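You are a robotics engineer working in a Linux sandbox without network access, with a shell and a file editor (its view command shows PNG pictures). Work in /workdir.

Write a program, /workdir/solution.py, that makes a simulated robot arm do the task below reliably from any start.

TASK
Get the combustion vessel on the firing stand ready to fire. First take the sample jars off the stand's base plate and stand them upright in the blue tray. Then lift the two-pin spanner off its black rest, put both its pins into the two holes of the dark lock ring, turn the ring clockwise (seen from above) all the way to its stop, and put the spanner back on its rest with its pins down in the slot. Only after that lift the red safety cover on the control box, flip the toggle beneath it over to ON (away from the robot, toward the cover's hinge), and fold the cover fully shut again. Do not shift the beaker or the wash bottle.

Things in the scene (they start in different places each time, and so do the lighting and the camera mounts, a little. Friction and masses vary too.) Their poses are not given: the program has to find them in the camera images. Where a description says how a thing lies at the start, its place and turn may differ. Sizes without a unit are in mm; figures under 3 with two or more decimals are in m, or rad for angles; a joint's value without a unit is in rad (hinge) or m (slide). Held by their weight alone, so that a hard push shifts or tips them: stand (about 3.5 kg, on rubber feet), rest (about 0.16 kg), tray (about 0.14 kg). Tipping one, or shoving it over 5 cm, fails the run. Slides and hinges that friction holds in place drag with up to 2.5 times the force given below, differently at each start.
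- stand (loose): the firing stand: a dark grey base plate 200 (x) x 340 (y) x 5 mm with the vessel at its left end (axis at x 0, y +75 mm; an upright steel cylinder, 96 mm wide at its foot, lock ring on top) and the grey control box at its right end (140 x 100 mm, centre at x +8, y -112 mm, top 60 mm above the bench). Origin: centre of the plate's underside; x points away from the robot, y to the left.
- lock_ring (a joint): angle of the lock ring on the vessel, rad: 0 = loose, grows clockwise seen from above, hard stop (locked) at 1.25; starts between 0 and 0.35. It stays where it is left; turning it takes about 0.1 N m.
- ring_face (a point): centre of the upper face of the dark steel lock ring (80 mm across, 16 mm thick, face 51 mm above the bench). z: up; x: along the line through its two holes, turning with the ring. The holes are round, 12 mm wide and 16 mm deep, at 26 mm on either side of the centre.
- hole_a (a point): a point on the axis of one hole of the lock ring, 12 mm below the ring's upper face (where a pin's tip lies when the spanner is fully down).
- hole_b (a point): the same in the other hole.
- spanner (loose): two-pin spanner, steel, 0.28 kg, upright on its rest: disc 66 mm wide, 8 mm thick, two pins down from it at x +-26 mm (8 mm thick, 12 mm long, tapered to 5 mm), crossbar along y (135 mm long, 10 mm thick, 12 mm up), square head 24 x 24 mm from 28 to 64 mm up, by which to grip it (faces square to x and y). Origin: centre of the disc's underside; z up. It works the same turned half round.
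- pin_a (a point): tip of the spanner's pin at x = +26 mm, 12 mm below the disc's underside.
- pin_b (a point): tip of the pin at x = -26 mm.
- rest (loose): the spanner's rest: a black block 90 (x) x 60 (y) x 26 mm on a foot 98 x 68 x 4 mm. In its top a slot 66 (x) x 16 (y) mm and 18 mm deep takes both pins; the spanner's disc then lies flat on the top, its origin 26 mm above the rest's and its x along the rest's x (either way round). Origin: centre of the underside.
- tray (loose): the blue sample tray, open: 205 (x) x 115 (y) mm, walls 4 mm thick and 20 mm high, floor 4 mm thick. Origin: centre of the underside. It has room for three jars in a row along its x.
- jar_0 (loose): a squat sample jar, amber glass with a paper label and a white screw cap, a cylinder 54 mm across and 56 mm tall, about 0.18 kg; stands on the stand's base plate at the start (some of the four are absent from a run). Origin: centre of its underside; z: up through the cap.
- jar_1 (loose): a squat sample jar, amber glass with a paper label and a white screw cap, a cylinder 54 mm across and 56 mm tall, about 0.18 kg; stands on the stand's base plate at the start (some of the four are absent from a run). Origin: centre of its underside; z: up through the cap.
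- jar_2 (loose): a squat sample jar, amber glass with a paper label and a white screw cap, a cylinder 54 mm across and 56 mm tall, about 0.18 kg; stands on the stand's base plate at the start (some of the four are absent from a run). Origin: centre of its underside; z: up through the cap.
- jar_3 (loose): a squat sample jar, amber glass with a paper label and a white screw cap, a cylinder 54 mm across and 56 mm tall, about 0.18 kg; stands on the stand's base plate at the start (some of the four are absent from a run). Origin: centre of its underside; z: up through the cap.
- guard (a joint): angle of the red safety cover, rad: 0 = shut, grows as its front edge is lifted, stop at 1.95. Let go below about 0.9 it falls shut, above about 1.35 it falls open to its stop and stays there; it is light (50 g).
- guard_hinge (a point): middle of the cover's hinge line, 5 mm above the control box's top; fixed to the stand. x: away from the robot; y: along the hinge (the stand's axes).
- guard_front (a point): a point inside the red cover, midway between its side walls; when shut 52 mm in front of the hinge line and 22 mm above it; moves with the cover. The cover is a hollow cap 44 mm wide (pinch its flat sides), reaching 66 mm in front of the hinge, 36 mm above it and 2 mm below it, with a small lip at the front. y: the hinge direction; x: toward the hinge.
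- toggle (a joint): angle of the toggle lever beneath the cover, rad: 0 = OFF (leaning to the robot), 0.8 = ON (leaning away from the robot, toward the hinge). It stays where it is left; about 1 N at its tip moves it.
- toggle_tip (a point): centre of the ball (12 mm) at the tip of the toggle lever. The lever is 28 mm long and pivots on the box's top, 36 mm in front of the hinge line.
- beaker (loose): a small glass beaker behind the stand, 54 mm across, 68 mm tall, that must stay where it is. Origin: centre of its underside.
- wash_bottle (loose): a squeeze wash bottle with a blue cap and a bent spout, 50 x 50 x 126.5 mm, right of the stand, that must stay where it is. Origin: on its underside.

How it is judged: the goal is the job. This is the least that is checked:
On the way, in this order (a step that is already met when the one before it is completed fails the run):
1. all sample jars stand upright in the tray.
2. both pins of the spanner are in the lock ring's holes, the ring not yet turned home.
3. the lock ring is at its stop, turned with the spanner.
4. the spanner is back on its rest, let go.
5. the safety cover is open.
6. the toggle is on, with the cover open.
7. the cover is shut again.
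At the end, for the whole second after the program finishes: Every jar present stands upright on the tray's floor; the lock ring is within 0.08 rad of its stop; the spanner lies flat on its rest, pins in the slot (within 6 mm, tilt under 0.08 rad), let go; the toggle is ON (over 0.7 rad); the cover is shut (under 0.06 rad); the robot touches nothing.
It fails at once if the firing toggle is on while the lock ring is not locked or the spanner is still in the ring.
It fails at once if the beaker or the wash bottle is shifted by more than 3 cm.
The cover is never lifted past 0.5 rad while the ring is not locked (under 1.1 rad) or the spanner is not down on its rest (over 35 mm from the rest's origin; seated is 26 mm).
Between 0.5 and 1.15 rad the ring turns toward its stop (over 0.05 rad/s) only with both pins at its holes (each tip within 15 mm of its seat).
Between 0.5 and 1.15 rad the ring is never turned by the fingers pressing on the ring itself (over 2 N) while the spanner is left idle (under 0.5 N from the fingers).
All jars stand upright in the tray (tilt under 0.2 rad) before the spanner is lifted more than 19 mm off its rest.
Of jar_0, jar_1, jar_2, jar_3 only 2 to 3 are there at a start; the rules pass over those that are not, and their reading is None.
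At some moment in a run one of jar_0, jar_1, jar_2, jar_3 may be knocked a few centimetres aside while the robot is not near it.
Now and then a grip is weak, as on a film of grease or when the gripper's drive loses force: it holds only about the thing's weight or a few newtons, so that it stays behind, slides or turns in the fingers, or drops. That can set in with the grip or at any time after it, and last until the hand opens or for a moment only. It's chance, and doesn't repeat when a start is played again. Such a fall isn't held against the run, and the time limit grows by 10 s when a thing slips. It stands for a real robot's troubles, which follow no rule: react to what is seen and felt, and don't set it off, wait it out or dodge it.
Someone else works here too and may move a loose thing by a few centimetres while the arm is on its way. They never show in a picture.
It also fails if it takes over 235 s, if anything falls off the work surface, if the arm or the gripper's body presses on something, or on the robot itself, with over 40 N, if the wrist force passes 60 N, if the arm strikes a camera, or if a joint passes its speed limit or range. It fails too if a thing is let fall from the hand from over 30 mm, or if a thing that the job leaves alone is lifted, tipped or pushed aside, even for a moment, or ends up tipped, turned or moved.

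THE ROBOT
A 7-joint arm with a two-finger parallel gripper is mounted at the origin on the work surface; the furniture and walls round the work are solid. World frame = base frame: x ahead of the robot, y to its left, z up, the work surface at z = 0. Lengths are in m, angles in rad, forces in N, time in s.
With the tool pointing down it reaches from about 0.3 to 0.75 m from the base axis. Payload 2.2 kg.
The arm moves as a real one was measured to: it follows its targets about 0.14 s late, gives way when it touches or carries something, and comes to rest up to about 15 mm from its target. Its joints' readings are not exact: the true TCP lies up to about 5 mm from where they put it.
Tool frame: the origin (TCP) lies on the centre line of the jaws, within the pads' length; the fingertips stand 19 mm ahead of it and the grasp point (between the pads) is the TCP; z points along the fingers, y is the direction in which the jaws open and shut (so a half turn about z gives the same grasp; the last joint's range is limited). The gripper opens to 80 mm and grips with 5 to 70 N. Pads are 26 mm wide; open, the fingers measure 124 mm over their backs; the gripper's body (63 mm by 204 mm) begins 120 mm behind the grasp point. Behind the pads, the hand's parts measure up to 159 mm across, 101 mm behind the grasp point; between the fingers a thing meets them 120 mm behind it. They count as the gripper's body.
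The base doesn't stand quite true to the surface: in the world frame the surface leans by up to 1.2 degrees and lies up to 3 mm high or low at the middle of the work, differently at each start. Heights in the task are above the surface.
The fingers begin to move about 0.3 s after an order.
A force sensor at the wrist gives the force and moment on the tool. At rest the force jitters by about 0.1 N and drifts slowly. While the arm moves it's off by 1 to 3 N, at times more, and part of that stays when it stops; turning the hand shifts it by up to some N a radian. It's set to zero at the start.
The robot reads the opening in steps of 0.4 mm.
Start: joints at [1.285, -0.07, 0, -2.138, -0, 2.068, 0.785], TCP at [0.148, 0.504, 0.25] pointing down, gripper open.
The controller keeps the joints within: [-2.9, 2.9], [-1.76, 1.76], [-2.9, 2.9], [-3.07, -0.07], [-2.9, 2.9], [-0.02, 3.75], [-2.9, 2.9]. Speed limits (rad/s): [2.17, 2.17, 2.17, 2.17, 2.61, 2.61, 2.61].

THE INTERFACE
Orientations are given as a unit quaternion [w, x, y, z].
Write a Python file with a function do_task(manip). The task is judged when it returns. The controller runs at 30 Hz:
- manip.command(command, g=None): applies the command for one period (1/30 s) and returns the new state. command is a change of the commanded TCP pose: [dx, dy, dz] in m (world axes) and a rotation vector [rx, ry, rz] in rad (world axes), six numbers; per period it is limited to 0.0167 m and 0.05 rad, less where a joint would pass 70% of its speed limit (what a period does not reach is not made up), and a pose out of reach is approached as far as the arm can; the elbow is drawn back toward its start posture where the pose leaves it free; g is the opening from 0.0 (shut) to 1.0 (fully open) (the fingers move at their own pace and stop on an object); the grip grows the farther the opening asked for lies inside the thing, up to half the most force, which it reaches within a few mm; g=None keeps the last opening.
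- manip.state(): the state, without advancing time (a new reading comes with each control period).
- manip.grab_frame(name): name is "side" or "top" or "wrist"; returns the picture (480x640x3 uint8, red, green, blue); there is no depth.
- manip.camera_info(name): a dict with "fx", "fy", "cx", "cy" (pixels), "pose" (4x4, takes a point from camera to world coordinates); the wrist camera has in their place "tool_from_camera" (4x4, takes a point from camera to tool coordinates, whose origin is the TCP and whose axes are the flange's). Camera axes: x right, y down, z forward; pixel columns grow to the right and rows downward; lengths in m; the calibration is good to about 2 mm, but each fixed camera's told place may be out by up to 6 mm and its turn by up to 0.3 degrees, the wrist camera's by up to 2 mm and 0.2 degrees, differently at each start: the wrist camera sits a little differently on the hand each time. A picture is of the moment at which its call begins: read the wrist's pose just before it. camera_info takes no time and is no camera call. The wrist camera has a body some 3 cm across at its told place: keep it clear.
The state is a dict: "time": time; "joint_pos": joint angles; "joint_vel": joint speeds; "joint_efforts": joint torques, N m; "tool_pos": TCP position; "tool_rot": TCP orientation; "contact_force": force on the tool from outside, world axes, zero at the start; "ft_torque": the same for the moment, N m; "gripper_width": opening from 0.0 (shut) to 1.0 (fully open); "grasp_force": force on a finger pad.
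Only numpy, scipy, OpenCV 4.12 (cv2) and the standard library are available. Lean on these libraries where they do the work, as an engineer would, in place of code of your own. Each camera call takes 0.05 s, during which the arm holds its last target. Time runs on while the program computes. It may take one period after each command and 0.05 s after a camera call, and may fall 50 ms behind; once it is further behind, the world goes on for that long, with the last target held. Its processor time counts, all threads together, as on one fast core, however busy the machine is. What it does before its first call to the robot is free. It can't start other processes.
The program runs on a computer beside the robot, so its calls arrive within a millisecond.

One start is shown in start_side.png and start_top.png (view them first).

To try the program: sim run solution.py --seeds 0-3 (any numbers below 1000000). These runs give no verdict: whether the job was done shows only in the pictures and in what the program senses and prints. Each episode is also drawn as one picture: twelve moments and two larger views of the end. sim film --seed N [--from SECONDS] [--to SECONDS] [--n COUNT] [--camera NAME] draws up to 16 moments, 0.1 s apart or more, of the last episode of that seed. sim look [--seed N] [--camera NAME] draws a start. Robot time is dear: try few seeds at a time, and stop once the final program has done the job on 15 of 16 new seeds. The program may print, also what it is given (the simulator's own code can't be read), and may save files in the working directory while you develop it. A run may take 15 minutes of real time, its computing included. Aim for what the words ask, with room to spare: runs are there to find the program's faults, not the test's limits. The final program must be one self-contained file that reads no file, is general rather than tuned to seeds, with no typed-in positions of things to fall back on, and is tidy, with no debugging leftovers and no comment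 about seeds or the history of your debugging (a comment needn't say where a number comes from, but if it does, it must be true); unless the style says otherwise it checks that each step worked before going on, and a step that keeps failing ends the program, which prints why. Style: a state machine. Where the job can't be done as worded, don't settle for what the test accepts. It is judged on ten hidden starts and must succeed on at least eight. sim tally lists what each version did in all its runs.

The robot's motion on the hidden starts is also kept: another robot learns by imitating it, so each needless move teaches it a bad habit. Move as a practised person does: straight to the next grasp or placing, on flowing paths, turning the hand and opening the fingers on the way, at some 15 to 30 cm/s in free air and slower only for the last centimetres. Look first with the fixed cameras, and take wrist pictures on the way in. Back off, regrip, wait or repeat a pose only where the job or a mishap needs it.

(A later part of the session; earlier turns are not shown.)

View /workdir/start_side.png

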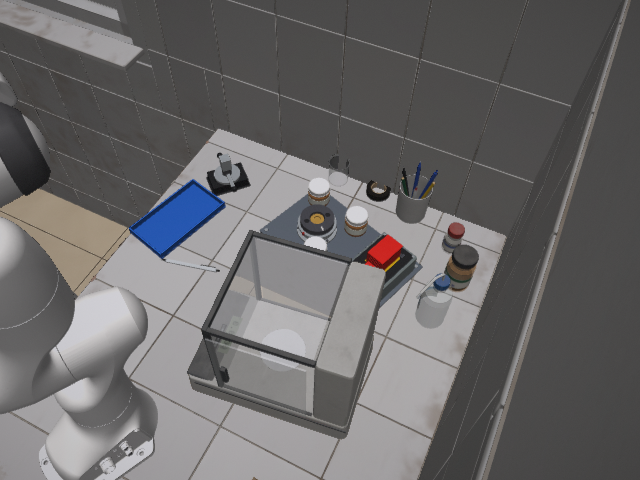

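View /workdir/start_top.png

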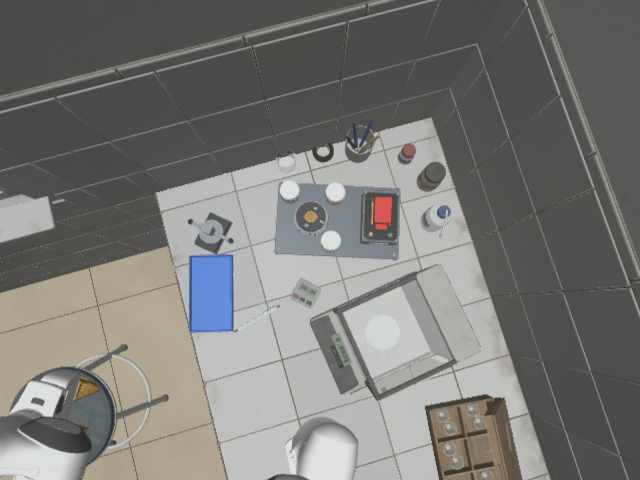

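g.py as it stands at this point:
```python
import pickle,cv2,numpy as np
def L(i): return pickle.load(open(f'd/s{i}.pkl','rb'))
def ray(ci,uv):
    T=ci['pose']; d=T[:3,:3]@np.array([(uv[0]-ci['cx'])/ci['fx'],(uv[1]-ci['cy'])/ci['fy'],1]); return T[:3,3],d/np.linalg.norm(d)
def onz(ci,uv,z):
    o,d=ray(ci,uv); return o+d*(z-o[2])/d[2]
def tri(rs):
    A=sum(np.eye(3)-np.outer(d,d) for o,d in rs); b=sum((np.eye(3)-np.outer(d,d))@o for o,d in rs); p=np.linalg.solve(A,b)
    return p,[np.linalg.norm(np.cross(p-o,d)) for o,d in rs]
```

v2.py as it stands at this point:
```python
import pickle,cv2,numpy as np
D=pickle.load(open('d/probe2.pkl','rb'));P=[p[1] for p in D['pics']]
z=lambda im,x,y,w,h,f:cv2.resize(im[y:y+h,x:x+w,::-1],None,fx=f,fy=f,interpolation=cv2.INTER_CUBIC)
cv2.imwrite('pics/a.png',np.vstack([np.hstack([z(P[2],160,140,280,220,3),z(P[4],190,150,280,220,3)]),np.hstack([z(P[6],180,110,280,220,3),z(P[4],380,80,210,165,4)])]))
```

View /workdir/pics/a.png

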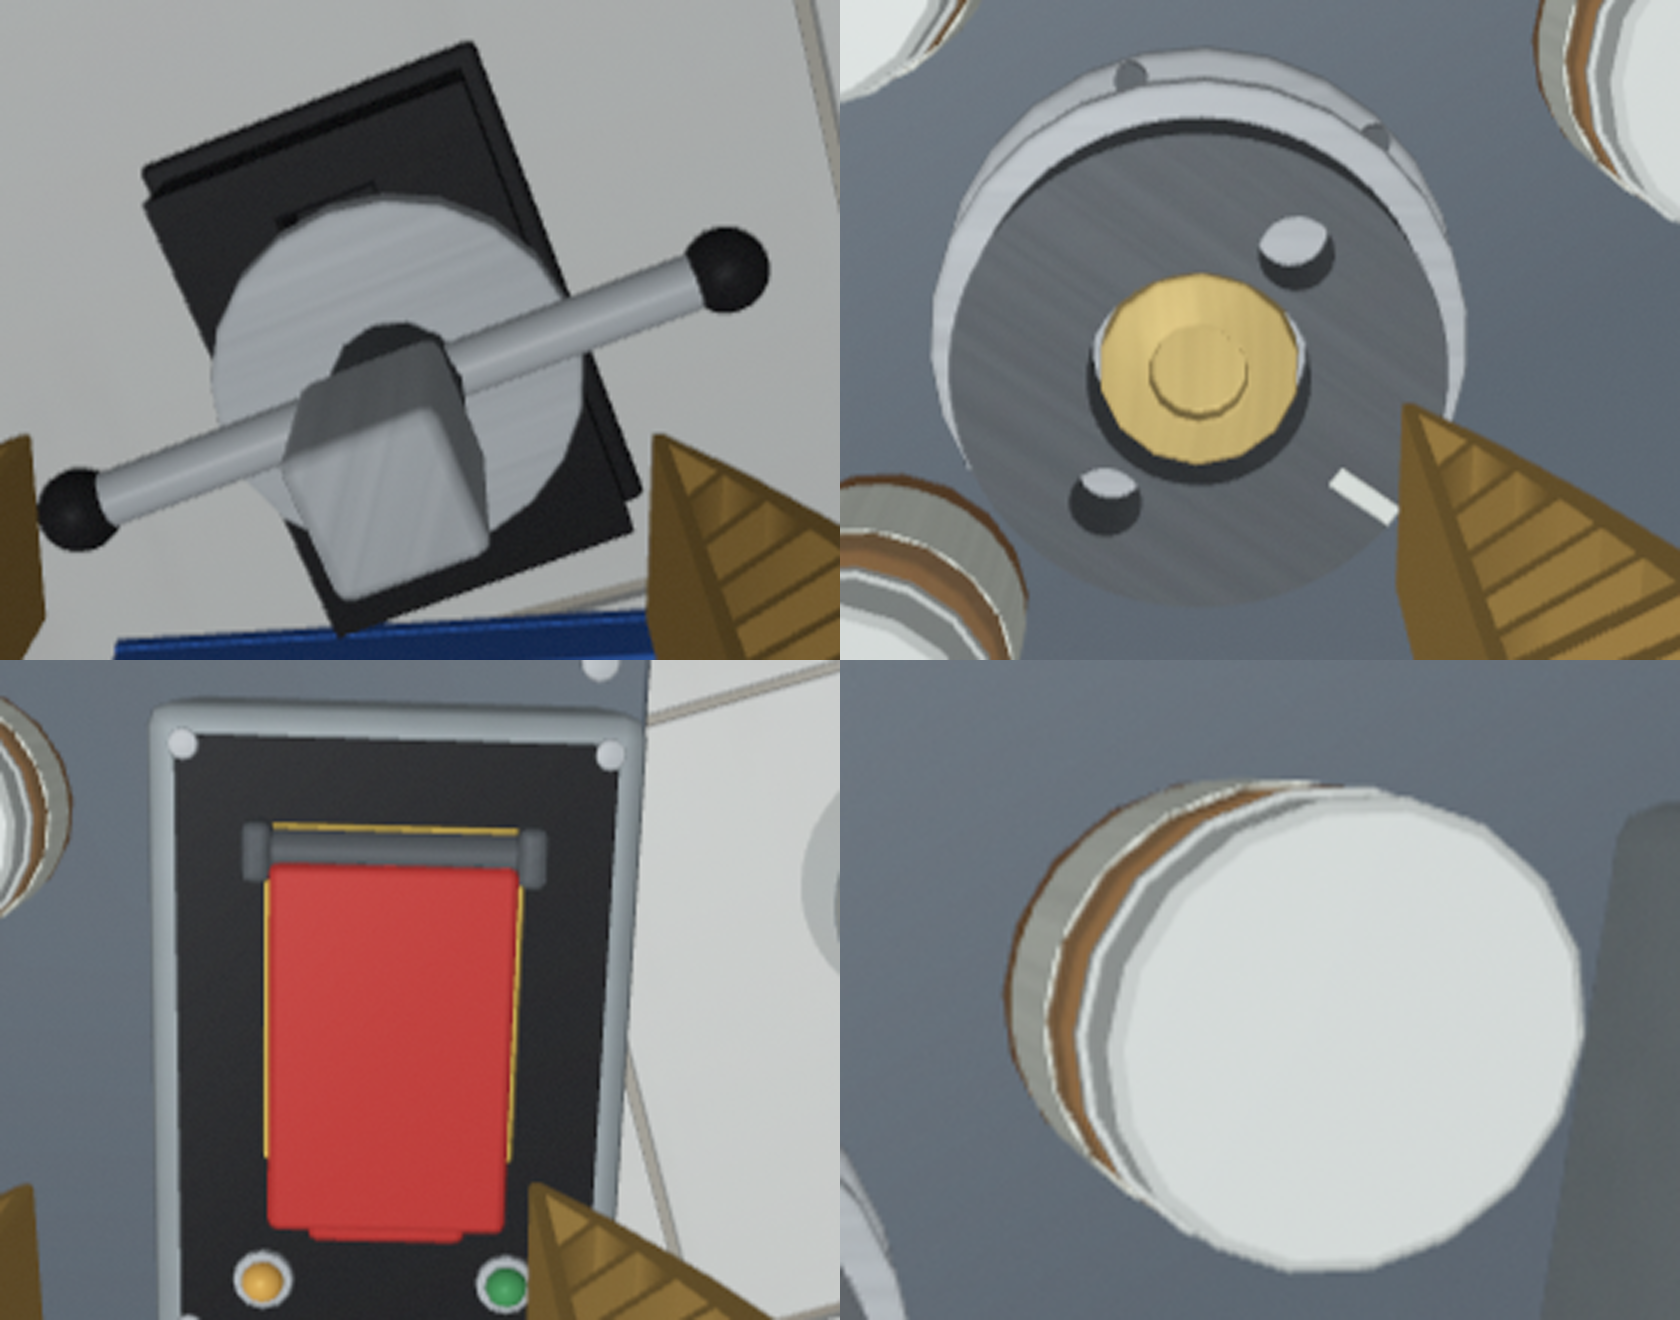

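```bash
cd /workdir; cat > p1.py <<'E'
"""Get the combustion vessel on the firing stand ready to fire.

The top camera gives a first rough layout. Each thing is then measured again with the wrist
camera on the way to it, by fitting its known outline to the picture. The job itself is a
state machine (class Job): every state checks its result and names the state to run next.

A pose is the vector (x, y, z, yaw, pitch, roll) in m and rad. For the hand, zero angles mean
fingers pointing down, jaws along y and the wrist camera on the +x side.
"""
from collections import Counter, namedtuple

import cv2
import numpy as np
from scipy.optimize import least_squares
from scipy.spatial.transform import Rotation

cv2.setNumThreads(1)

X, Y, Z, YAW, PITCH, ROLL = range(6)
FLIP = np.diag([1.0, -1.0, -1.0, 1.0])  # tool frame (z down) <-> hand frame (z up)

# Sizes of the things.
PLATE_HALF, PLATE_TOP = np.array([0.100, 0.170]), 0.005
VESSEL_ON_STAND, VESSEL_RADIUS, RING_TOP = np.array([0.0, 0.075]), 0.048, 0.051
BOX_ON_STAND, BOX_HALF, BOX_TOP = np.array([0.008, -0.112]), np.array([0.070, 0.050]), 0.060
HINGE_ON_STAND, HINGE_TOP = np.array([0.048, -0.112]), 0.065
JAR_RADIUS, JAR_HEIGHT = 0.027, 0.056
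TRAY_HALF, TRAY_WALL, TRAY_TOP = np.array([0.1025, 0.0575]), 0.004, 0.020
REST_TOP, SPANNER_HEIGHT, PIN_LENGTH, HEAD_WIDTH = 0.026, 0.064, 0.012, 0.024
COVER_WIDTH, COVER_TOP, COVER_STOP = 0.044, 0.101, 1.95
MAX_OPENING, TIP_AHEAD, PAD_HALF = 0.080, 0.019, 0.013


# ---------------------------------------------------------------- geometry

def pose(x=0.0, y=0.0, z=0.0, yaw=0.0, pitch=0.0, roll=0.0):
    return np.array([x, y, z, yaw, pitch, roll], float)


def matrix(p):
    m = np.eye(4)
    m[:3, :3] = Rotation.from_euler("ZYX", p[3:]).as_matrix()
    m[:3, 3] = p[:3]
    return m


def unpack(m):
    return np.r_[m[:3, 3], Rotation.from_matrix(m[:3, :3]).as_euler("ZYX")]


def compose(a, b):
    return unpack(matrix(a) @ matrix(b))


def inverse(p):
    return unpack(np.linalg.inv(matrix(p)))


def transform(m, points):
    return points @ m[:3, :3].T + m[:3, 3]


def turned(xy, angle):
    c, s = np.cos(angle), np.sin(angle)
    return xy @ np.array([[c, s], [-s, c]])


def wrap(angle, period=2 * np.pi):
    return (angle + period / 2) % period - period / 2


def apart(a, b):
    """Horizontal distance between two poses or points."""
    return float(np.hypot(a[X] - b[X], a[Y] - b[Y]))


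def box(xs, ys, zs):
    return np.array([(x, y, z) for x in xs for y in ys for z in zs], float)


def disc(radius, x=0.0, y=0.0, z=0.0):
    a = np.linspace(0, 2 * np.pi, 48, endpoint=False)
    return np.c_[x + radius * np.cos(a), y + radius * np.sin(a), np.full_like(a, z)]


def ball(radius, x=0.0, y=0.0, z=0.0):
    slices = np.linspace(-1.4, 1.4, 11)
    return np.vstack([disc(radius * np.cos(a), x, y, z + radius * np.sin(a)) for a in slices])


def both(value):
    return -value, value


# ---------------------------------------------------------------- vision

def whiteness(rgb):
    return np.minimum(np.minimum(rgb[..., 0], rgb[..., 1]), rgb[..., 2])


def darkness(rgb):
    return -np.minimum(np.maximum(np.maximum(rgb[..., 0], rgb[..., 1]), rgb[..., 2]), 110)


def blueness(rgb):
    return 200 * np.clip((rgb[..., 2] - rgb[..., 0]) / (rgb[..., 2] + 15), 0.2, 0.55)


def redness(rgb):
    return 200 * np.clip((rgb[..., 0] - rgb[..., 1]) / (rgb[..., 0] + 15), 0.25, 0.55)


def yellowness(rgb):
    return np.clip(np.minimum(rgb[..., 0], rgb[..., 1]) - rgb[..., 2], 0, 60)


def likeness(colour):
    return lambda rgb: -2 * np.minimum(np.abs(rgb - colour).mean(axis=-1), 30)


# A model is what the camera sees of a thing: convex solids less convex cutouts (as vertices),
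# inside whose outline the tone, a function of colour, is higher than outside.
Model = namedtuple("Model", "tone solids cutouts")
Match = namedtuple("Match", "pose score")

BALL_Y, BALL_Z, BALL_RADIUS = 0.066, 0.012, 0.008
BALLS = [ball(BALL_RADIUS, y=y, z=BALL_Z) for y in both(BALL_Y)]
REST_BODY = np.vstack([box(both(0.049), both(0.034), (0, 0.004)),
                       box(both(0.045), both(0.030), (REST_TOP,))])
SPANNER_STEEL = [np.vstack([disc(0.033), disc(0.033, z=0.008)]),
                 box(both(0.005), both(0.058), (0.007, 0.017)),
                 box(both(0.012), both(0.012), (0.008, SPANNER_HEIGHT))]
JAR_BODY = np.vstack([disc(JAR_RADIUS), disc(JAR_RADIUS, z=JAR_HEIGHT)])

CAP = Model(whiteness, [disc(0.026, z=JAR_HEIGHT)], [])
TRAY = Model(blueness, [box(both(TRAY_HALF[X]), both(TRAY_HALF[Y]), (0, TRAY_TOP))], [])
REST = Model(darkness, [REST_BODY], [])
SPANNER = Model(darkness, BALLS, [])
SPANNER_ON_REST = Model(darkness, [REST_BODY - (0, 0, REST_TOP)] + BALLS, SPANNER_STEEL)
BRASS_BOSS = Model(yellowness, [disc(0.016, z=-0.003)], [])
RING = Model(None, [disc(0.040)], [disc(0.018), disc(0.006, x=0.026), disc(0.006, x=-0.026),
                                  box(both(0.002), (-0.0385, -0.0275), (0,))])
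COVER = Model(redness, [box((-0.066, 0.0), both(COVER_WIDTH / 2), (0.0, 0.036))], [])


class View:
    """One picture, with the camera's pose and a mask of the pixels that are hidden."""

    def __init__(self, image, info, camera):
        self.image = image
        self.soft = cv2.GaussianBlur(image, (0, 0), 0.7 if "pose" in info else 1.5)
        self.hidden = np.zeros(image.shape[:2], np.uint8)
        lens = np.array([[info["fx"], 0, info["cx"]], [0, info["fy"], info["cy"]], [0, 0, 1]])
        self.projection = lens @ np.linalg.inv(camera)[:3]

    def project(self, points, at):
        p = transform(self.projection @ matrix(at), points)
        return p[:, :2] / np.maximum(p[:, 2:], 0.01)

    def hide(self, solids, at, margin=4):
        for solid in solids:
            hull = cv2.convexHull(np.int32(self.project(solid, at)))
            cv2.fillConvexPoly(self.hidden, hull, 1)
            cv2.polylines(self.hidden, [hull], True, 1, 2 * margin)

    def plan_to_image(self, corner, z, step):
        """Homography from a grid on a level plane (columns along x, rows along y)."""
        return self.projection @ np.array([[step, 0, corner[X]], [0, step, corner[Y]],
                                           [0, 0, z], [0, 0, 1]])

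    def plan(self, corner, z, step, cells):
        """The picture as seen from straight above, and which of its cells are in sight."""
        h = self.plan_to_image(corner, z, step)
        flags = cv2.INTER_LINEAR | cv2.WARP_INVERSE_MAP
        rgb = cv2.warpPerspective(self.soft, h, (cells, cells), flags=flags)
        seen = cv2.warpPerspective(1 - self.hidden, h, (cells, cells), flags=flags)
        return np.float32(rgb), cv2.erode(seen, None)

    def sample(self, pixels):
        """Colours at an array of pixel positions, and whether each is in sight."""
        grid = np.float32(pixels)
        rgb = cv2.remap(self.image, grid, None, cv2.INTER_LINEAR)
        hidden = cv2.remap(self.hidden, grid, None, cv2.INTER_NEAREST, borderValue=1)
        return np.float32(rgb), hidden == 0

    def search(self, model, guess, reach, turns=(0.0,), step=0.002, count=1):
        """Best matches of the model's edge directions within reach of a guess, best first."""
        top = transform(matrix(guess), np.vstack(model.solids))
        half = int(np.hypot(*(top[:, :2] - guess[:2]).T).max() / step) + 6
        span = int(reach / step)
        z = top[:, Z].max()
        rgb, seen = self.plan(guess[:2] - (half + span) * step, z, step, 2 * (half + span) + 1)
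        field = np.dstack(cv2.spatialGradient(np.uint8(model.tone(rgb) % 256))) if False else slopes(model.tone(rgb))
        field *= (seen / np.hypot(np.hypot(field[..., 0], field[..., 1]), 3.0))[..., None]
        to_plan = np.linalg.inv(self.plan_to_image(guess[:2] - half * step, z, step))
        scores = []
        for turn in turns:
            shape = np.zeros((2 * half + 1,) * 2, np.uint8)
            for parts, fill in ((model.solids, 255), (model.cutouts, 0)):
                for part in parts:
                    hull = cv2.convexHull(np.float32(self.project(part, guess + pose(yaw=turn))))
                    corners = np.int32(16 * cv2.perspectiveTransform(hull, to_plan))
                    cv2.fillConvexPoly(shape, corners, fill, cv2.LINE_8, 4)
            kernel = slopes(np.float32(shape))
            weight = np.hypot(kernel[..., 0], kernel[..., 1]).sum()
            scores.append(cv2.matchTemplate(field, kernel, cv2.TM_CCORR) / weight)
        scores = np.array(scores)
        best, matches = scores.max(axis=0), []
        for _ in range(count):
            _, score, _, (col, row) = cv2.minMaxLoc(best)
            shift = pose((col - span) * step, (row - span) * step, 0, turns[scores[:, row, col].argmax()])
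            matches.append(Match(guess + shift, score))
            cv2.circle(best, (col, row), int(0.045 / step), -1.0, -1)
        return matches

    def outline(self, model, at):
        """Points along the model's outline (model frame) and their normals in the picture."""
        points, normals = [], []
        for parts, sign in ((model.solids, 1), (model.cutouts, -1)):
            for part in parts:
                pixels = self.project(part, at)
                order = cv2.convexHull(np.float32(pixels), returnPoints=False)[:, 0]
                order = np.r_[order, order[0]]
                sides = np.diff(pixels[order], axis=0)
                lengths = np.hypot(*sides.T) + 1e-9
                ends = np.r_[0, lengths.cumsum()]
                n = int(np.clip(ends[-1] / 5, 24, 100))
                along = (np.arange(n) + 0.5) * ends[-1] / n
                i = np.searchsorted(ends, along) - 1
                share = ((along - ends[i]) / lengths[i])[:, None]
                points.append(part[order[i]] * (1 - share) + part[order[i + 1]] * share)
                normals.append(sign * np.c_[sides[i, 1], -sides[i, 0]] / lengths[i, None])
        return np.vstack(points), np.vstack(normals)

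    def edges(self, model, at, reach):
        """Outline points in sight, their normals, and the offset (px) to the nearest clear edge."""
        points, normals = self.outline(model, at)
        offsets = np.arange(-reach - 1, reach + 1.1, 0.5)
        lines = self.project(points, at)[:, None] + offsets[:, None] * normals[:, None]
        rgb, seen = self.sample(lines)
        tone = model.tone(rgb)
        fall, offsets = tone[:, :-3] - tone[:, 3:], offsets[:-3] + 0.75
        middle = fall[:, 1:-1]
        peaks = (middle >= fall[:, :-2]) & (middle > fall[:, 2:]) & (middle > 6)
        merit = peaks * np.minimum(middle, 40) * np.exp(-(offsets[1:-1] / reach) ** 2)
        rows, i = np.arange(len(points)), merit.argmax(axis=1)
        a, b, c = (fall[rows, i + k] for k in range(3))
        found = offsets[i + 1] + 0.25 * (a - c) / np.minimum(a - 2 * b + c, -1e-3)
        found[merit.max(axis=1) <= 0] = np.nan
        keep = seen.all(axis=1)
        return points[keep], normals[keep], found[keep]

    def refine(self, model, start, freedom, reaches=(8, 4, 2.5)):
        """Fit the outline to the picture's edges.

        freedom is the expected error of each element of the start pose (0: fixed). The score is
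        the share of the outline in sight that lies on an edge.
        """
        free = np.flatnonzero(freedom)
        basis = np.diag(freedom)[free]
        change = np.zeros(len(free))
        for reach in reaches:
            at = start + change @ basis
            points, normals, found = self.edges(model, at, reach)
            good = np.isfinite(found)
            if good.sum() < 12:
                return Match(start, 0.0)
            points, normals = points[good], normals[good]
            wanted = (self.project(points, at) * normals).sum(axis=1) + found[good]

            def misfit(c):
                along = (self.project(points, start + c @ basis) * normals).sum(axis=1)
                return np.r_[along - wanted, c]

            fit = least_squares(misfit, change, loss="soft_l1", f_scale=reach / 8, max_nfev=5)
            change = fit.x
        return Match(start + change @ basis, (np.abs(fit.fun[:len(points)]) < 1.2).sum() / len(found))


def slopes(tone):
    return np.dstack([cv2.Sobel(tone, cv2.CV_32F, 1, 0, scale=0.125),
                      cv2.Sobel(tone, cv2.CV_32F, 0, 1, scale=0.125)])


def finger_solids(opening):
    """The fingers in the hand frame."""
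    inner = opening / 2
    return [np.vstack([box(both(0.014), (side * inner, side * (inner + 0.003)), (-TIP_AHEAD,)),
                       box(both(0.016), (side * inner, side * (inner + 0.062)), (0.100,))])
            for side in both(1)]


def hand_pose(state):
    m = np.eye(4)
    m[:3, :3] = Rotation.from_quat(state["tool_rot"], scalar_first=True).as_matrix()
    m[:3, 3] = state["tool_pos"]
    return unpack(m @ FLIP)


def wrist_view(image, info, state):
    hand = hand_pose(state)
    view = View(image, info, matrix(hand) @ FLIP @ info["tool_from_camera"])
    view.hide(finger_solids(state["gripper_width"] * MAX_OPENING), hand)
    return view


def ring_model(view, at):
    """The ring's model, toned by the colour that its face has in this picture."""
    rgb, seen = view.sample(view.project(np.vstack([disc(0.024), disc(0.034)]), at)[None])
    colour = np.median(rgb[seen], axis=0) if seen.any() else np.zeros(3, np.float32)
    return RING._replace(tone=likeness(colour))
E
sed -i 's/field = np.dstack(cv2.spatialGradient.* if False else /field = /' p1.py
cat > t1.py <<'E'
from p1 import *
import pickle,time
from g import L
np.set_printoptions(precision=4,suppress=True,linewidth=200)
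def draw(im,v,model,p,f=1,col=(0,255,0)):
    pts,n=v.outline(model,p)
    for a in v.project(pts,p): cv2.circle(im,tuple(np.int32((a+.5)*f)),1,col,-1)
if __name__=='__main__':
  ims=[]
  for i in range(12):
    D=L(i);t=time.process_time();v=View(D['top'],D['top_i'],D['top_i']['pose']);im=cv2.resize(D['top'][:,:,::-1],None,fx=2,fy=2)
    c=pose(.55,0.05)
    tr=v.search(TRAY,c,.35,np.arange(-.6,.61,.1),.004,2);t1=time.process_time()
    sp=v.search(SPANNER_ON_REST,c+pose(z=REST_TOP),.35,np.arange(-.8,.81,.15),.003,2);t2=time.process_time()
    br=v.search(BRASS_BOSS,c+pose(z=RING_TOP),.25,step=.003,count=2)
    cv=v.search(COVER,c+pose(z=HINGE_TOP),.35,np.arange(-.45,.46,.15),.004,2)
    js=v.search(CAP,br[0].pose-pose(z=RING_TOP-.005),.13,count=5)
    print(i,'t',round(time.process_time()-t,2),round(t1-t,2),round(t2-t1,2),*[np.array([m.score for m in x]).round(2) for x in (tr,sp,br,cv,js)])
    a=v.refine(TRAY,tr[0].pose,pose(.01,.01,0,.1),(3,2));b=v.refine(SPANNER_ON_REST._replace(cutouts=[]),sp[0].pose,pose(.01,.01,0,.1),(3,2));r=v.refine(BRASS_BOSS,br[0].pose,pose(.01,.01),(3,2));cc=v.refine(COVER,cv[0].pose,pose(.01,.01,0,.1),(3,2))
    d=cc.pose[:2]-r.pose[:2]
    print('   tray',a.pose[[0,1,3]],'sp',b.pose[[0,1,3]],'ring',r.pose[:2],'cov',cc.pose[[0,1,3]],turned(d,-cc.pose[3]),np.hypot(*d).round(4))
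    print('   jars',[turned(j.pose[:2]-r.pose[:2],-cc.pose[3]).round(3).tolist()+[round((j.pose[:2]-[.685,.452])@[-.967,-.254],3),round((j.pose[:2]-[.355,-.031])@[.933,.359],3)] for j in js if j.score>.5])
    draw(im,v,TRAY,a.pose,2);draw(im,v,SPANNER_ON_REST,b.pose,2);draw(im,v,BRASS_BOSS,r.pose,2);draw(im,v,COVER,cc.pose,2)
    for j in js: draw(im,v,CAP,j.pose,2,(0,255,0) if j.score>.5 else (0,0,255))
    ims.append(im[240:680,300:900])
  cv2.imwrite('pics/a.png',np.vstack([np.hstack(ims[i*3:i*3+3]) for i in range(4)]))
E
python3 t1.py | sed 's/np.float64//g'
```

View /workdir/pics/a.png

```text
0 t 0.24 0.09 0.1 [0.77 0.47] [0.55 0.32] [0.96 0.34] [0.8  0.28] [0.97 0.97 0.89 0.47 0.44]
   tray [0.4084 0.2887 0.0444] sp [0.5742 0.2898 0.3732] ring [ 0.5858 -0.0099] cov [ 0.6299 -0.2011 -0.0554] [ 0.0546 -0.1885] 0.1962
   jars [[0.053, -0.085, (0.189), (0.236)], [-0.063, 0.059, (0.255), (0.189)], [0.067, 0.062, (0.131), (0.309)]]
1 t 0.29 0.1 0.12 [0.72 0.46] [0.55 0.36] [0.94 0.4 ] [0.69 0.29] [0.96 0.89 0.55 0.46 0.42]
   tray [0.5283 0.2894 0.0392] sp [ 0.3662  0.292  -0.1558] ring [0.5772 0.0658] cov [ 0.5913 -0.1274 -0.191 ] [ 0.0506 -0.1869] 0.1937
   jars [[0.009, -0.099, (0.237), (0.197)], [-0.061, 0.061, (0.231), (0.223)], [0.108, -0.002, (0.106), (0.333)]]
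2 t 0.25 0.08 0.1 [0.88 0.51] [0.51 0.32] [0.96 0.32] [0.8  0.28] [0.97 0.97 0.94 0.44 0.41]
   tray [ 0.5476  0.2902 -0.0095] sp [ 0.3851  0.2938 -0.3824] ring [0.594  0.0528] cov [ 0.6571 -0.132   0.0606] [ 0.0518 -0.1883] 0.1953
   jars [[-0.04, -0.09, (0.247), (0.187)], [-0.064, 0.058, (0.24), (0.21)], [0.06, -0.054, (0.141), (0.294)]]
3 t 0.25 0.09 0.11 [0.81 0.5 ] [0.48 0.36] [0.95 0.3 ] [0.78 0.28] [0.97 0.96 0.92 0.53 0.48]
   tray [0.401  0.2789 0.0023] sp [0.5628 0.2838 0.0798] ring [0.5855 0.0295] cov [ 0.6735 -0.1445  0.1945] [ 0.0527 -0.1877] 0.195
   jars [[0.032, -0.08, (0.177), (0.254)], [-0.052, -0.1, (0.262), (0.168)], [0.058, 0.055, (0.142), (0.304)], [-0.064, 0.118, (0.26), (0.194)]]
4 t 0.3 0.11 0.12 [0.78 0.43] [0.53 0.38] [0.96 0.31] [0.69 0.3 ] [0.94 0.92 0.56 0.45 0.41]
   tray [0.398  0.2929 0.0911] sp [ 0.5632  0.2932 -0.0793] ring [0.5832 0.0683] cov [ 0.5818 -0.1255 -0.2872] [ 0.0535 -0.1863] 0.1938
   jars [[0.062, -0.057, (0.172), (0.263)], [0.063, 0.062, (0.11), (0.336)], [0.075, 0.155, (0.051), (0.402)]]
5 t 0.3 0.1 0.12 [0.78 0.48] [0.55 0.32] [0.95 0.3 ] [0.66 0.26] [0.97 0.92 0.55 0.48 0.43]
   tray [ 0.4022  0.2858 -0.034 ] sp [ 0.6129  0.2878 -0.0854] ring [0.5867 0.0735] cov [ 0.5848 -0.1203 -0.2686] [ 0.0496 -0.1874] 0.1938
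   jars [[-0.059, 0.055, (0.215), (0.238)], [0.062, 0.059, (0.108), (0.338)], [0.082, 0.145, (0.048), (0.406)]]
6 t 0.29 0.1 0.12 [0.77 0.43] [0.54 0.3 ] [0.92 0.29] [0.74 0.3 ] [0.96 0.96 0.93 0.48 0.48]
   tray [0.5094 0.2691 0.0666] sp [ 0.3472  0.275  -0.4949] ring [0.5824 0.0578] cov [ 0.6288 -0.1306 -0.0087] [ 0.048 -0.188] 0.194
   jars [[-0.063, -0.057, (0.275), (0.165)], [-0.064, 0.059, (0.246), (0.206)], [0.06, 0.058, (0.126), (0.321)]]
7 t 0.32 0.12 0.14 [0.86 0.47] [0.51 0.36] [0.95 0.33] [0.75 0.29] [0.95 0.94 0.55 0.4  0.39]
   tray [0.5354 0.2987 0.0925] sp [ 0.3715  0.294  -0.2203] ring [0.5788 0.1121] cov [ 0.6506 -0.0693  0.1094] [ 0.0516 -0.1881] 0.195
   jars [[0.063, -0.062, (0.136), (0.305)], [0.062, 0.061, (0.119), (0.336)], [0.132, 0.069, (0.049), (0.405)]]
8 t 0.29 0.11 0.12 [0.8  0.49] [0.53 0.3 ] [0.95 0.34] [0.82 0.3 ] [0.97 0.95 0.93 0.58 0.49]
   tray [ 0.4006  0.2819 -0.0204] sp [ 0.5667  0.2791 -0.3298] ring [0.6105 0.0283] cov [ 0.6831 -0.1525  0.1199] [ 0.0505 -0.1882] 0.1948
   jars [[-0.064, 0.057, (0.235), (0.211)], [0.063, 0.056, (0.11), (0.334)], [0.063, -0.061, (0.126), (0.305)], [0.131, 0.003, (0.05), (0.387)]]
9 t 0.29 0.1 0.12 [0.79 0.47] [0.56 0.29] [0.94 0.31] [0.76 0.27] [0.96 0.95 0.93 0.5  0.5 ]
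   tray [ 0.5604  0.2797 -0.0348] sp [ 0.3997  0.2848 -0.4891] ring [0.6002 0.0419] cov [ 0.6732 -0.1391  0.102 ] [ 0.0542 -0.1875] 0.1951
   jars [[-0.049, -0.092, (0.249), (0.184)], [-0.057, 0.061, (0.233), (0.216)], [0.065, 0.059, (0.113), (0.333)]]
10 t 0.32 0.12 0.14 [0.78 0.43] [0.48 0.3 ] [0.96 0.33] [0.71 0.25] [0.97 0.95 0.9  0.5  0.44]
   tray [0.4043 0.2892 0.0883] sp [0.5645 0.2861 0.0193] ring [0.589  0.0583] cov [ 0.6209 -0.1336 -0.0995] [ 0.0508 -0.1878] 0.1945
   jars [[-0.032, -0.081, (0.251), (0.185)], [-0.066, 0.06, (0.234), (0.218)], [0.065, 0.057, (0.112), (0.334)]]
11 t 0.32 0.11 0.15 [0.82 0.49] [0.54 0.33] [0.94 0.34] [0.74 0.3 ] [0.96 0.95 0.9  0.51 0.5 ]
   tray [0.3916 0.2847 0.0191] sp [0.5553 0.2854 0.1071] ring [0.5856 0.0006] cov [ 0.6278 -0.1886 -0.0438] [ 0.0504 -0.1872] 0.1939
   jars [[-0.061, -0.055, (0.286), (0.148)], [-0.06, 0.059, (0.251), (0.195)], [0.063, -0.054, (0.167), (0.263)], [-0.126, -0.09, (0.358), (0.075)]]
```

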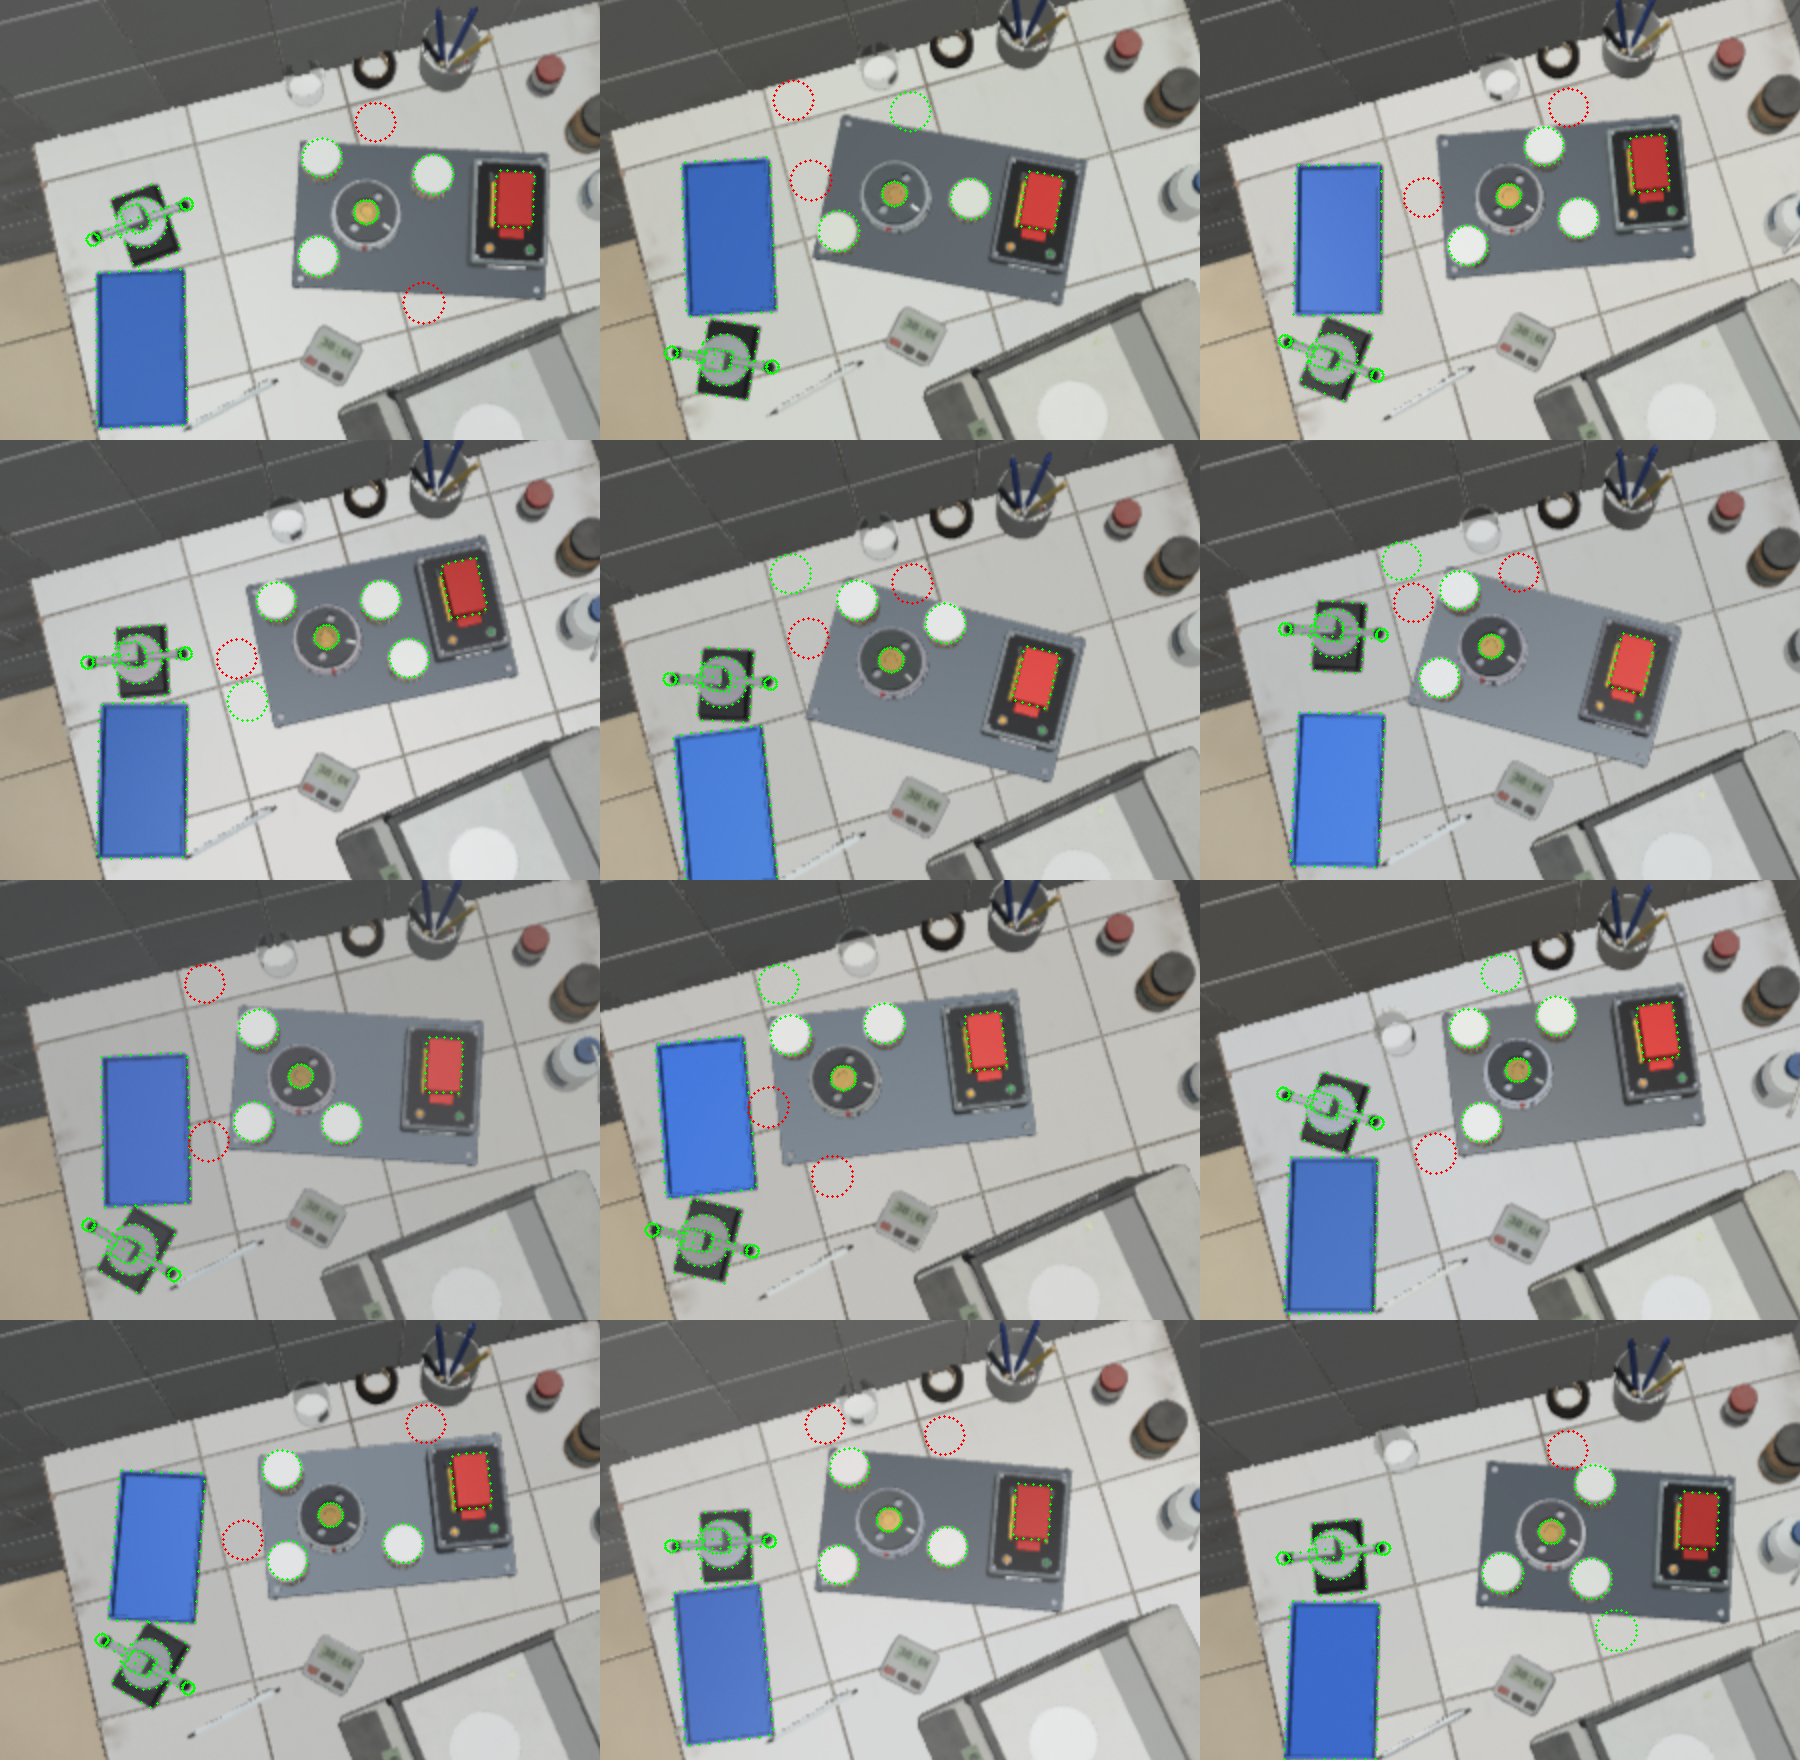

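```bash
cd /workdir; cat > t2.py <<'E'
from t1 import *
D=pickle.load(open('d/probe2.pkl','rb'));V=[wrist_view(p[1],D['ci'],p[0]) for p in D['pics']]
ims=[cv2.resize(v.image[:,:,::-1]//(1+v.hidden[...,None]),None,fx=1,fy=1) for v in V]
def go(name,k,model,g,turns,free,reach=.06):
    t=time.process_time();m=V[k].search(model,g,reach,turns)[0];t1=time.process_time();r=V[k].refine(model,m.pose,free);t2=time.process_time()
    print(name,k,'%.2f %.2f'%(m.score,r.score),r.pose,'ms %d %d'%((t1-t)*1e3,(t2-t1)*1e3));draw(ims[k],V[k],model,r.pose);return r.pose
F=pose(.01,.01,.01,.1)
for k in (0,1,2): go('tray',k,TRAY,pose(.41,.29,0,.04),[-.1,0,.1],F)
for k in (1,2):
    p=go('rest',k,SPANNER_ON_REST,pose(.574,.29,.026,.37),[-.15,0,.15],F)
    print('  rest',V[k].refine(REST,p-pose(z=.026),F));print('  balls',V[k].refine(SPANNER,p,F))
    for y in both(BALL_Y):
        c=transform(matrix(p),np.array([[0,y,BALL_Z]]))[0];print('   ',V[k].refine(Model(darkness,[ball(.008)],[]),pose(*c),pose(.01,.01,0)))
for k in (3,4,5,6):
    b=go('boss',k,BRASS_BOSS,pose(.586,-.01,.051),[0],pose(.01,.01));go('ring',k,ring_model(V[k],b),b+pose(yaw=-.5),np.arange(-1.4,.7,.1),F,.006)
for k in (3,4,5,6):
    for m in V[k].search(CAP,pose(.586,-.01,.005),.12,count=4):
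        r=V[k].refine(CAP,m.pose,pose(.01,.01,.01));print('cap',k,round(m.score,2),r);draw(ims[k],V[k],CAP,r.pose)
for k in (6,7): go('cover',k,COVER,pose(.63,-.2,.065,-.05),[-.1,0,.1],F)
cv2.imwrite('pics/a.png',np.vstack([np.hstack(ims[i*3:i*3+3]) for i in range(3)]))
E
python3 t2.py
```

View /workdir/pics/a.png

```text
tray 0 0.78 0.99 [0.3979 0.2823 0.0019 0.0514 0.     0.    ] ms 24 21
tray 1 0.47 1.00 [0.3968 0.2822 0.0024 0.0506 0.     0.    ] ms 14 13
tray 2 0.27 0.97 [0.3968 0.2822 0.0027 0.0536 0.     0.    ] ms 16 15
rest 1 0.70 0.41 [0.5626 0.285  0.0258 0.3603 0.     0.    ] ms 13 20
  rest Match(pose=array([0.5625, 0.285 , 0.0001, 0.3608, 0.    , 0.    ]), score=np.float64(0.8461538461538461))
  balls Match(pose=array([ 0.5561,  0.2855, -0.0022,  0.3643,  0.    ,  0.    ]), score=np.float64(0.7708333333333334))
    Match(pose=array([0.5845, 0.2282, 0.0378, 0.    , 0.    , 0.    ]), score=np.float64(0.5))
    Match(pose=array([0.5402, 0.3445, 0.0378, 0.    , 0.    , 0.    ]), score=np.float64(0.20833333333333334))
rest 2 0.65 0.34 [0.5627 0.2852 0.027  0.3609 0.     0.    ] ms 12 21
  rest Match(pose=array([0.5627, 0.2851, 0.0015, 0.362 , 0.    , 0.    ]), score=np.float64(0.8152173913043478))
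  balls Match(pose=array([0.5561, 0.2858, 0.0062, 0.3651, 0.    , 0.    ]), score=np.float64(0.725))
    Match(pose=array([0.5858, 0.2258, 0.039 , 0.    , 0.    , 0.    ]), score=np.float64(0.2916666666666667))
    Match(pose=array([0.5394, 0.3469, 0.039 , 0.    , 0.    , 0.    ]), score=0.0)
boss 3 0.93 0.90 [ 0.577  -0.0113  0.051   0.      0.      0.    ] ms 2 7
ring 3 0.64 0.90 [ 0.5763 -0.0113  0.0516 -0.6442  0.      0.    ] ms 26 22
boss 4 0.90 0.90 [ 0.5773 -0.0112  0.051   0.      0.      0.    ] ms 3 13
ring 4 0.65 0.87 [ 0.5768 -0.0112  0.0525 -0.6443  0.      0.    ] ms 28 18
boss 5 0.73 0.91 [ 0.5771 -0.0105  0.051   0.      0.      0.    ] ms 3 11
ring 5 0.52 0.96 [ 0.5764 -0.01    0.0521 -0.6485  0.      0.    ] ms 28 16
boss 6 0.69 1.00 [ 0.5758 -0.0101  0.051   0.      0.      0.    ] ms 3 13
ring 6 0.49 0.95 [ 0.5763 -0.0113  0.0541 -0.648   0.      0.    ] ms 34 18
cap 3 0.95 Match(pose=array([ 0.6254, -0.0985,  0.0032,  0.    ,  0.    ,  0.    ]), score=np.float64(0.9090909090909091))
cap 3 0.83 Match(pose=array([0.6485, 0.046 , 0.0096, 0.    , 0.    , 0.    ]), score=np.float64(0.9655172413793104))
cap 3 0.62 Match(pose=array([0.5184, 0.0508, 0.0069, 0.    , 0.    , 0.    ]), score=np.float64(0.6666666666666666))
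cap 3 0.4 Match(pose=array([ 0.4946, -0.0042,  0.0302,  0.    ,  0.    ,  0.    ]), score=np.float64(0.32))
cap 4 0.94 Match(pose=array([ 0.6257, -0.0984,  0.0031,  0.    ,  0.    ,  0.    ]), score=np.float64(0.9459459459459459))
cap 4 0.76 Match(pose=array([0.6479, 0.0491, 0.002 , 0.    , 0.    , 0.    ]), score=np.float64(0.7792207792207793))
cap 4 0.45 Match(pose=array([0.5167, 0.051 , 0.0048, 0.    , 0.    , 0.    ]), score=np.float64(0.9090909090909091))
cap 4 0.37 Match(pose=array([ 0.6065, -0.0127,  0.0177,  0.    ,  0.    ,  0.    ]), score=np.float64(0.26666666666666666))
cap 5 0.8 Match(pose=array([ 0.6258, -0.0959,  0.0074,  0.    ,  0.    ,  0.    ]), score=np.float64(0.8783783783783784))
cap 5 0.65 Match(pose=array([0.6479, 0.051 , 0.0017, 0.    , 0.    , 0.    ]), score=np.float64(0.8873239436619719))
cap 5 0.37 Match(pose=array([ 0.5968, -0.0291,  0.0102,  0.    ,  0.    ,  0.    ]), score=np.float64(0.24285714285714285))
cap 5 0.27 Match(pose=array([ 0.692 , -0.0351,  0.013 ,  0.    ,  0.    ,  0.    ]), score=np.float64(0.2765957446808511))
cap 6 0.95 Match(pose=array([ 0.6249, -0.0977,  0.0043,  0.    ,  0.    ,  0.    ]), score=np.float64(0.9272727272727272))
cap 6 0.35 Match(pose=array([ 0.5688, -0.0357,  0.0052,  0.    ,  0.    ,  0.    ]), score=np.float64(0.19607843137254902))
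cap 6 0.31 Match(pose=array([ 0.6972, -0.0553,  0.0054,  0.    ,  0.    ,  0.    ]), score=np.float64(0.2727272727272727))
cap 6 0.2 Match(pose=array([ 0.696, -0.12 ,  0.005,  0.   ,  0.   ,  0.   ]), score=0.0)
cover 6 0.72 0.88 [ 0.6158 -0.1994  0.0604 -0.0404  0.      0.    ] ms 13 14
cover 7 0.46 0.86 [ 0.6144 -0.1993  0.0623 -0.0372  0.      0.    ] ms 13 14
```

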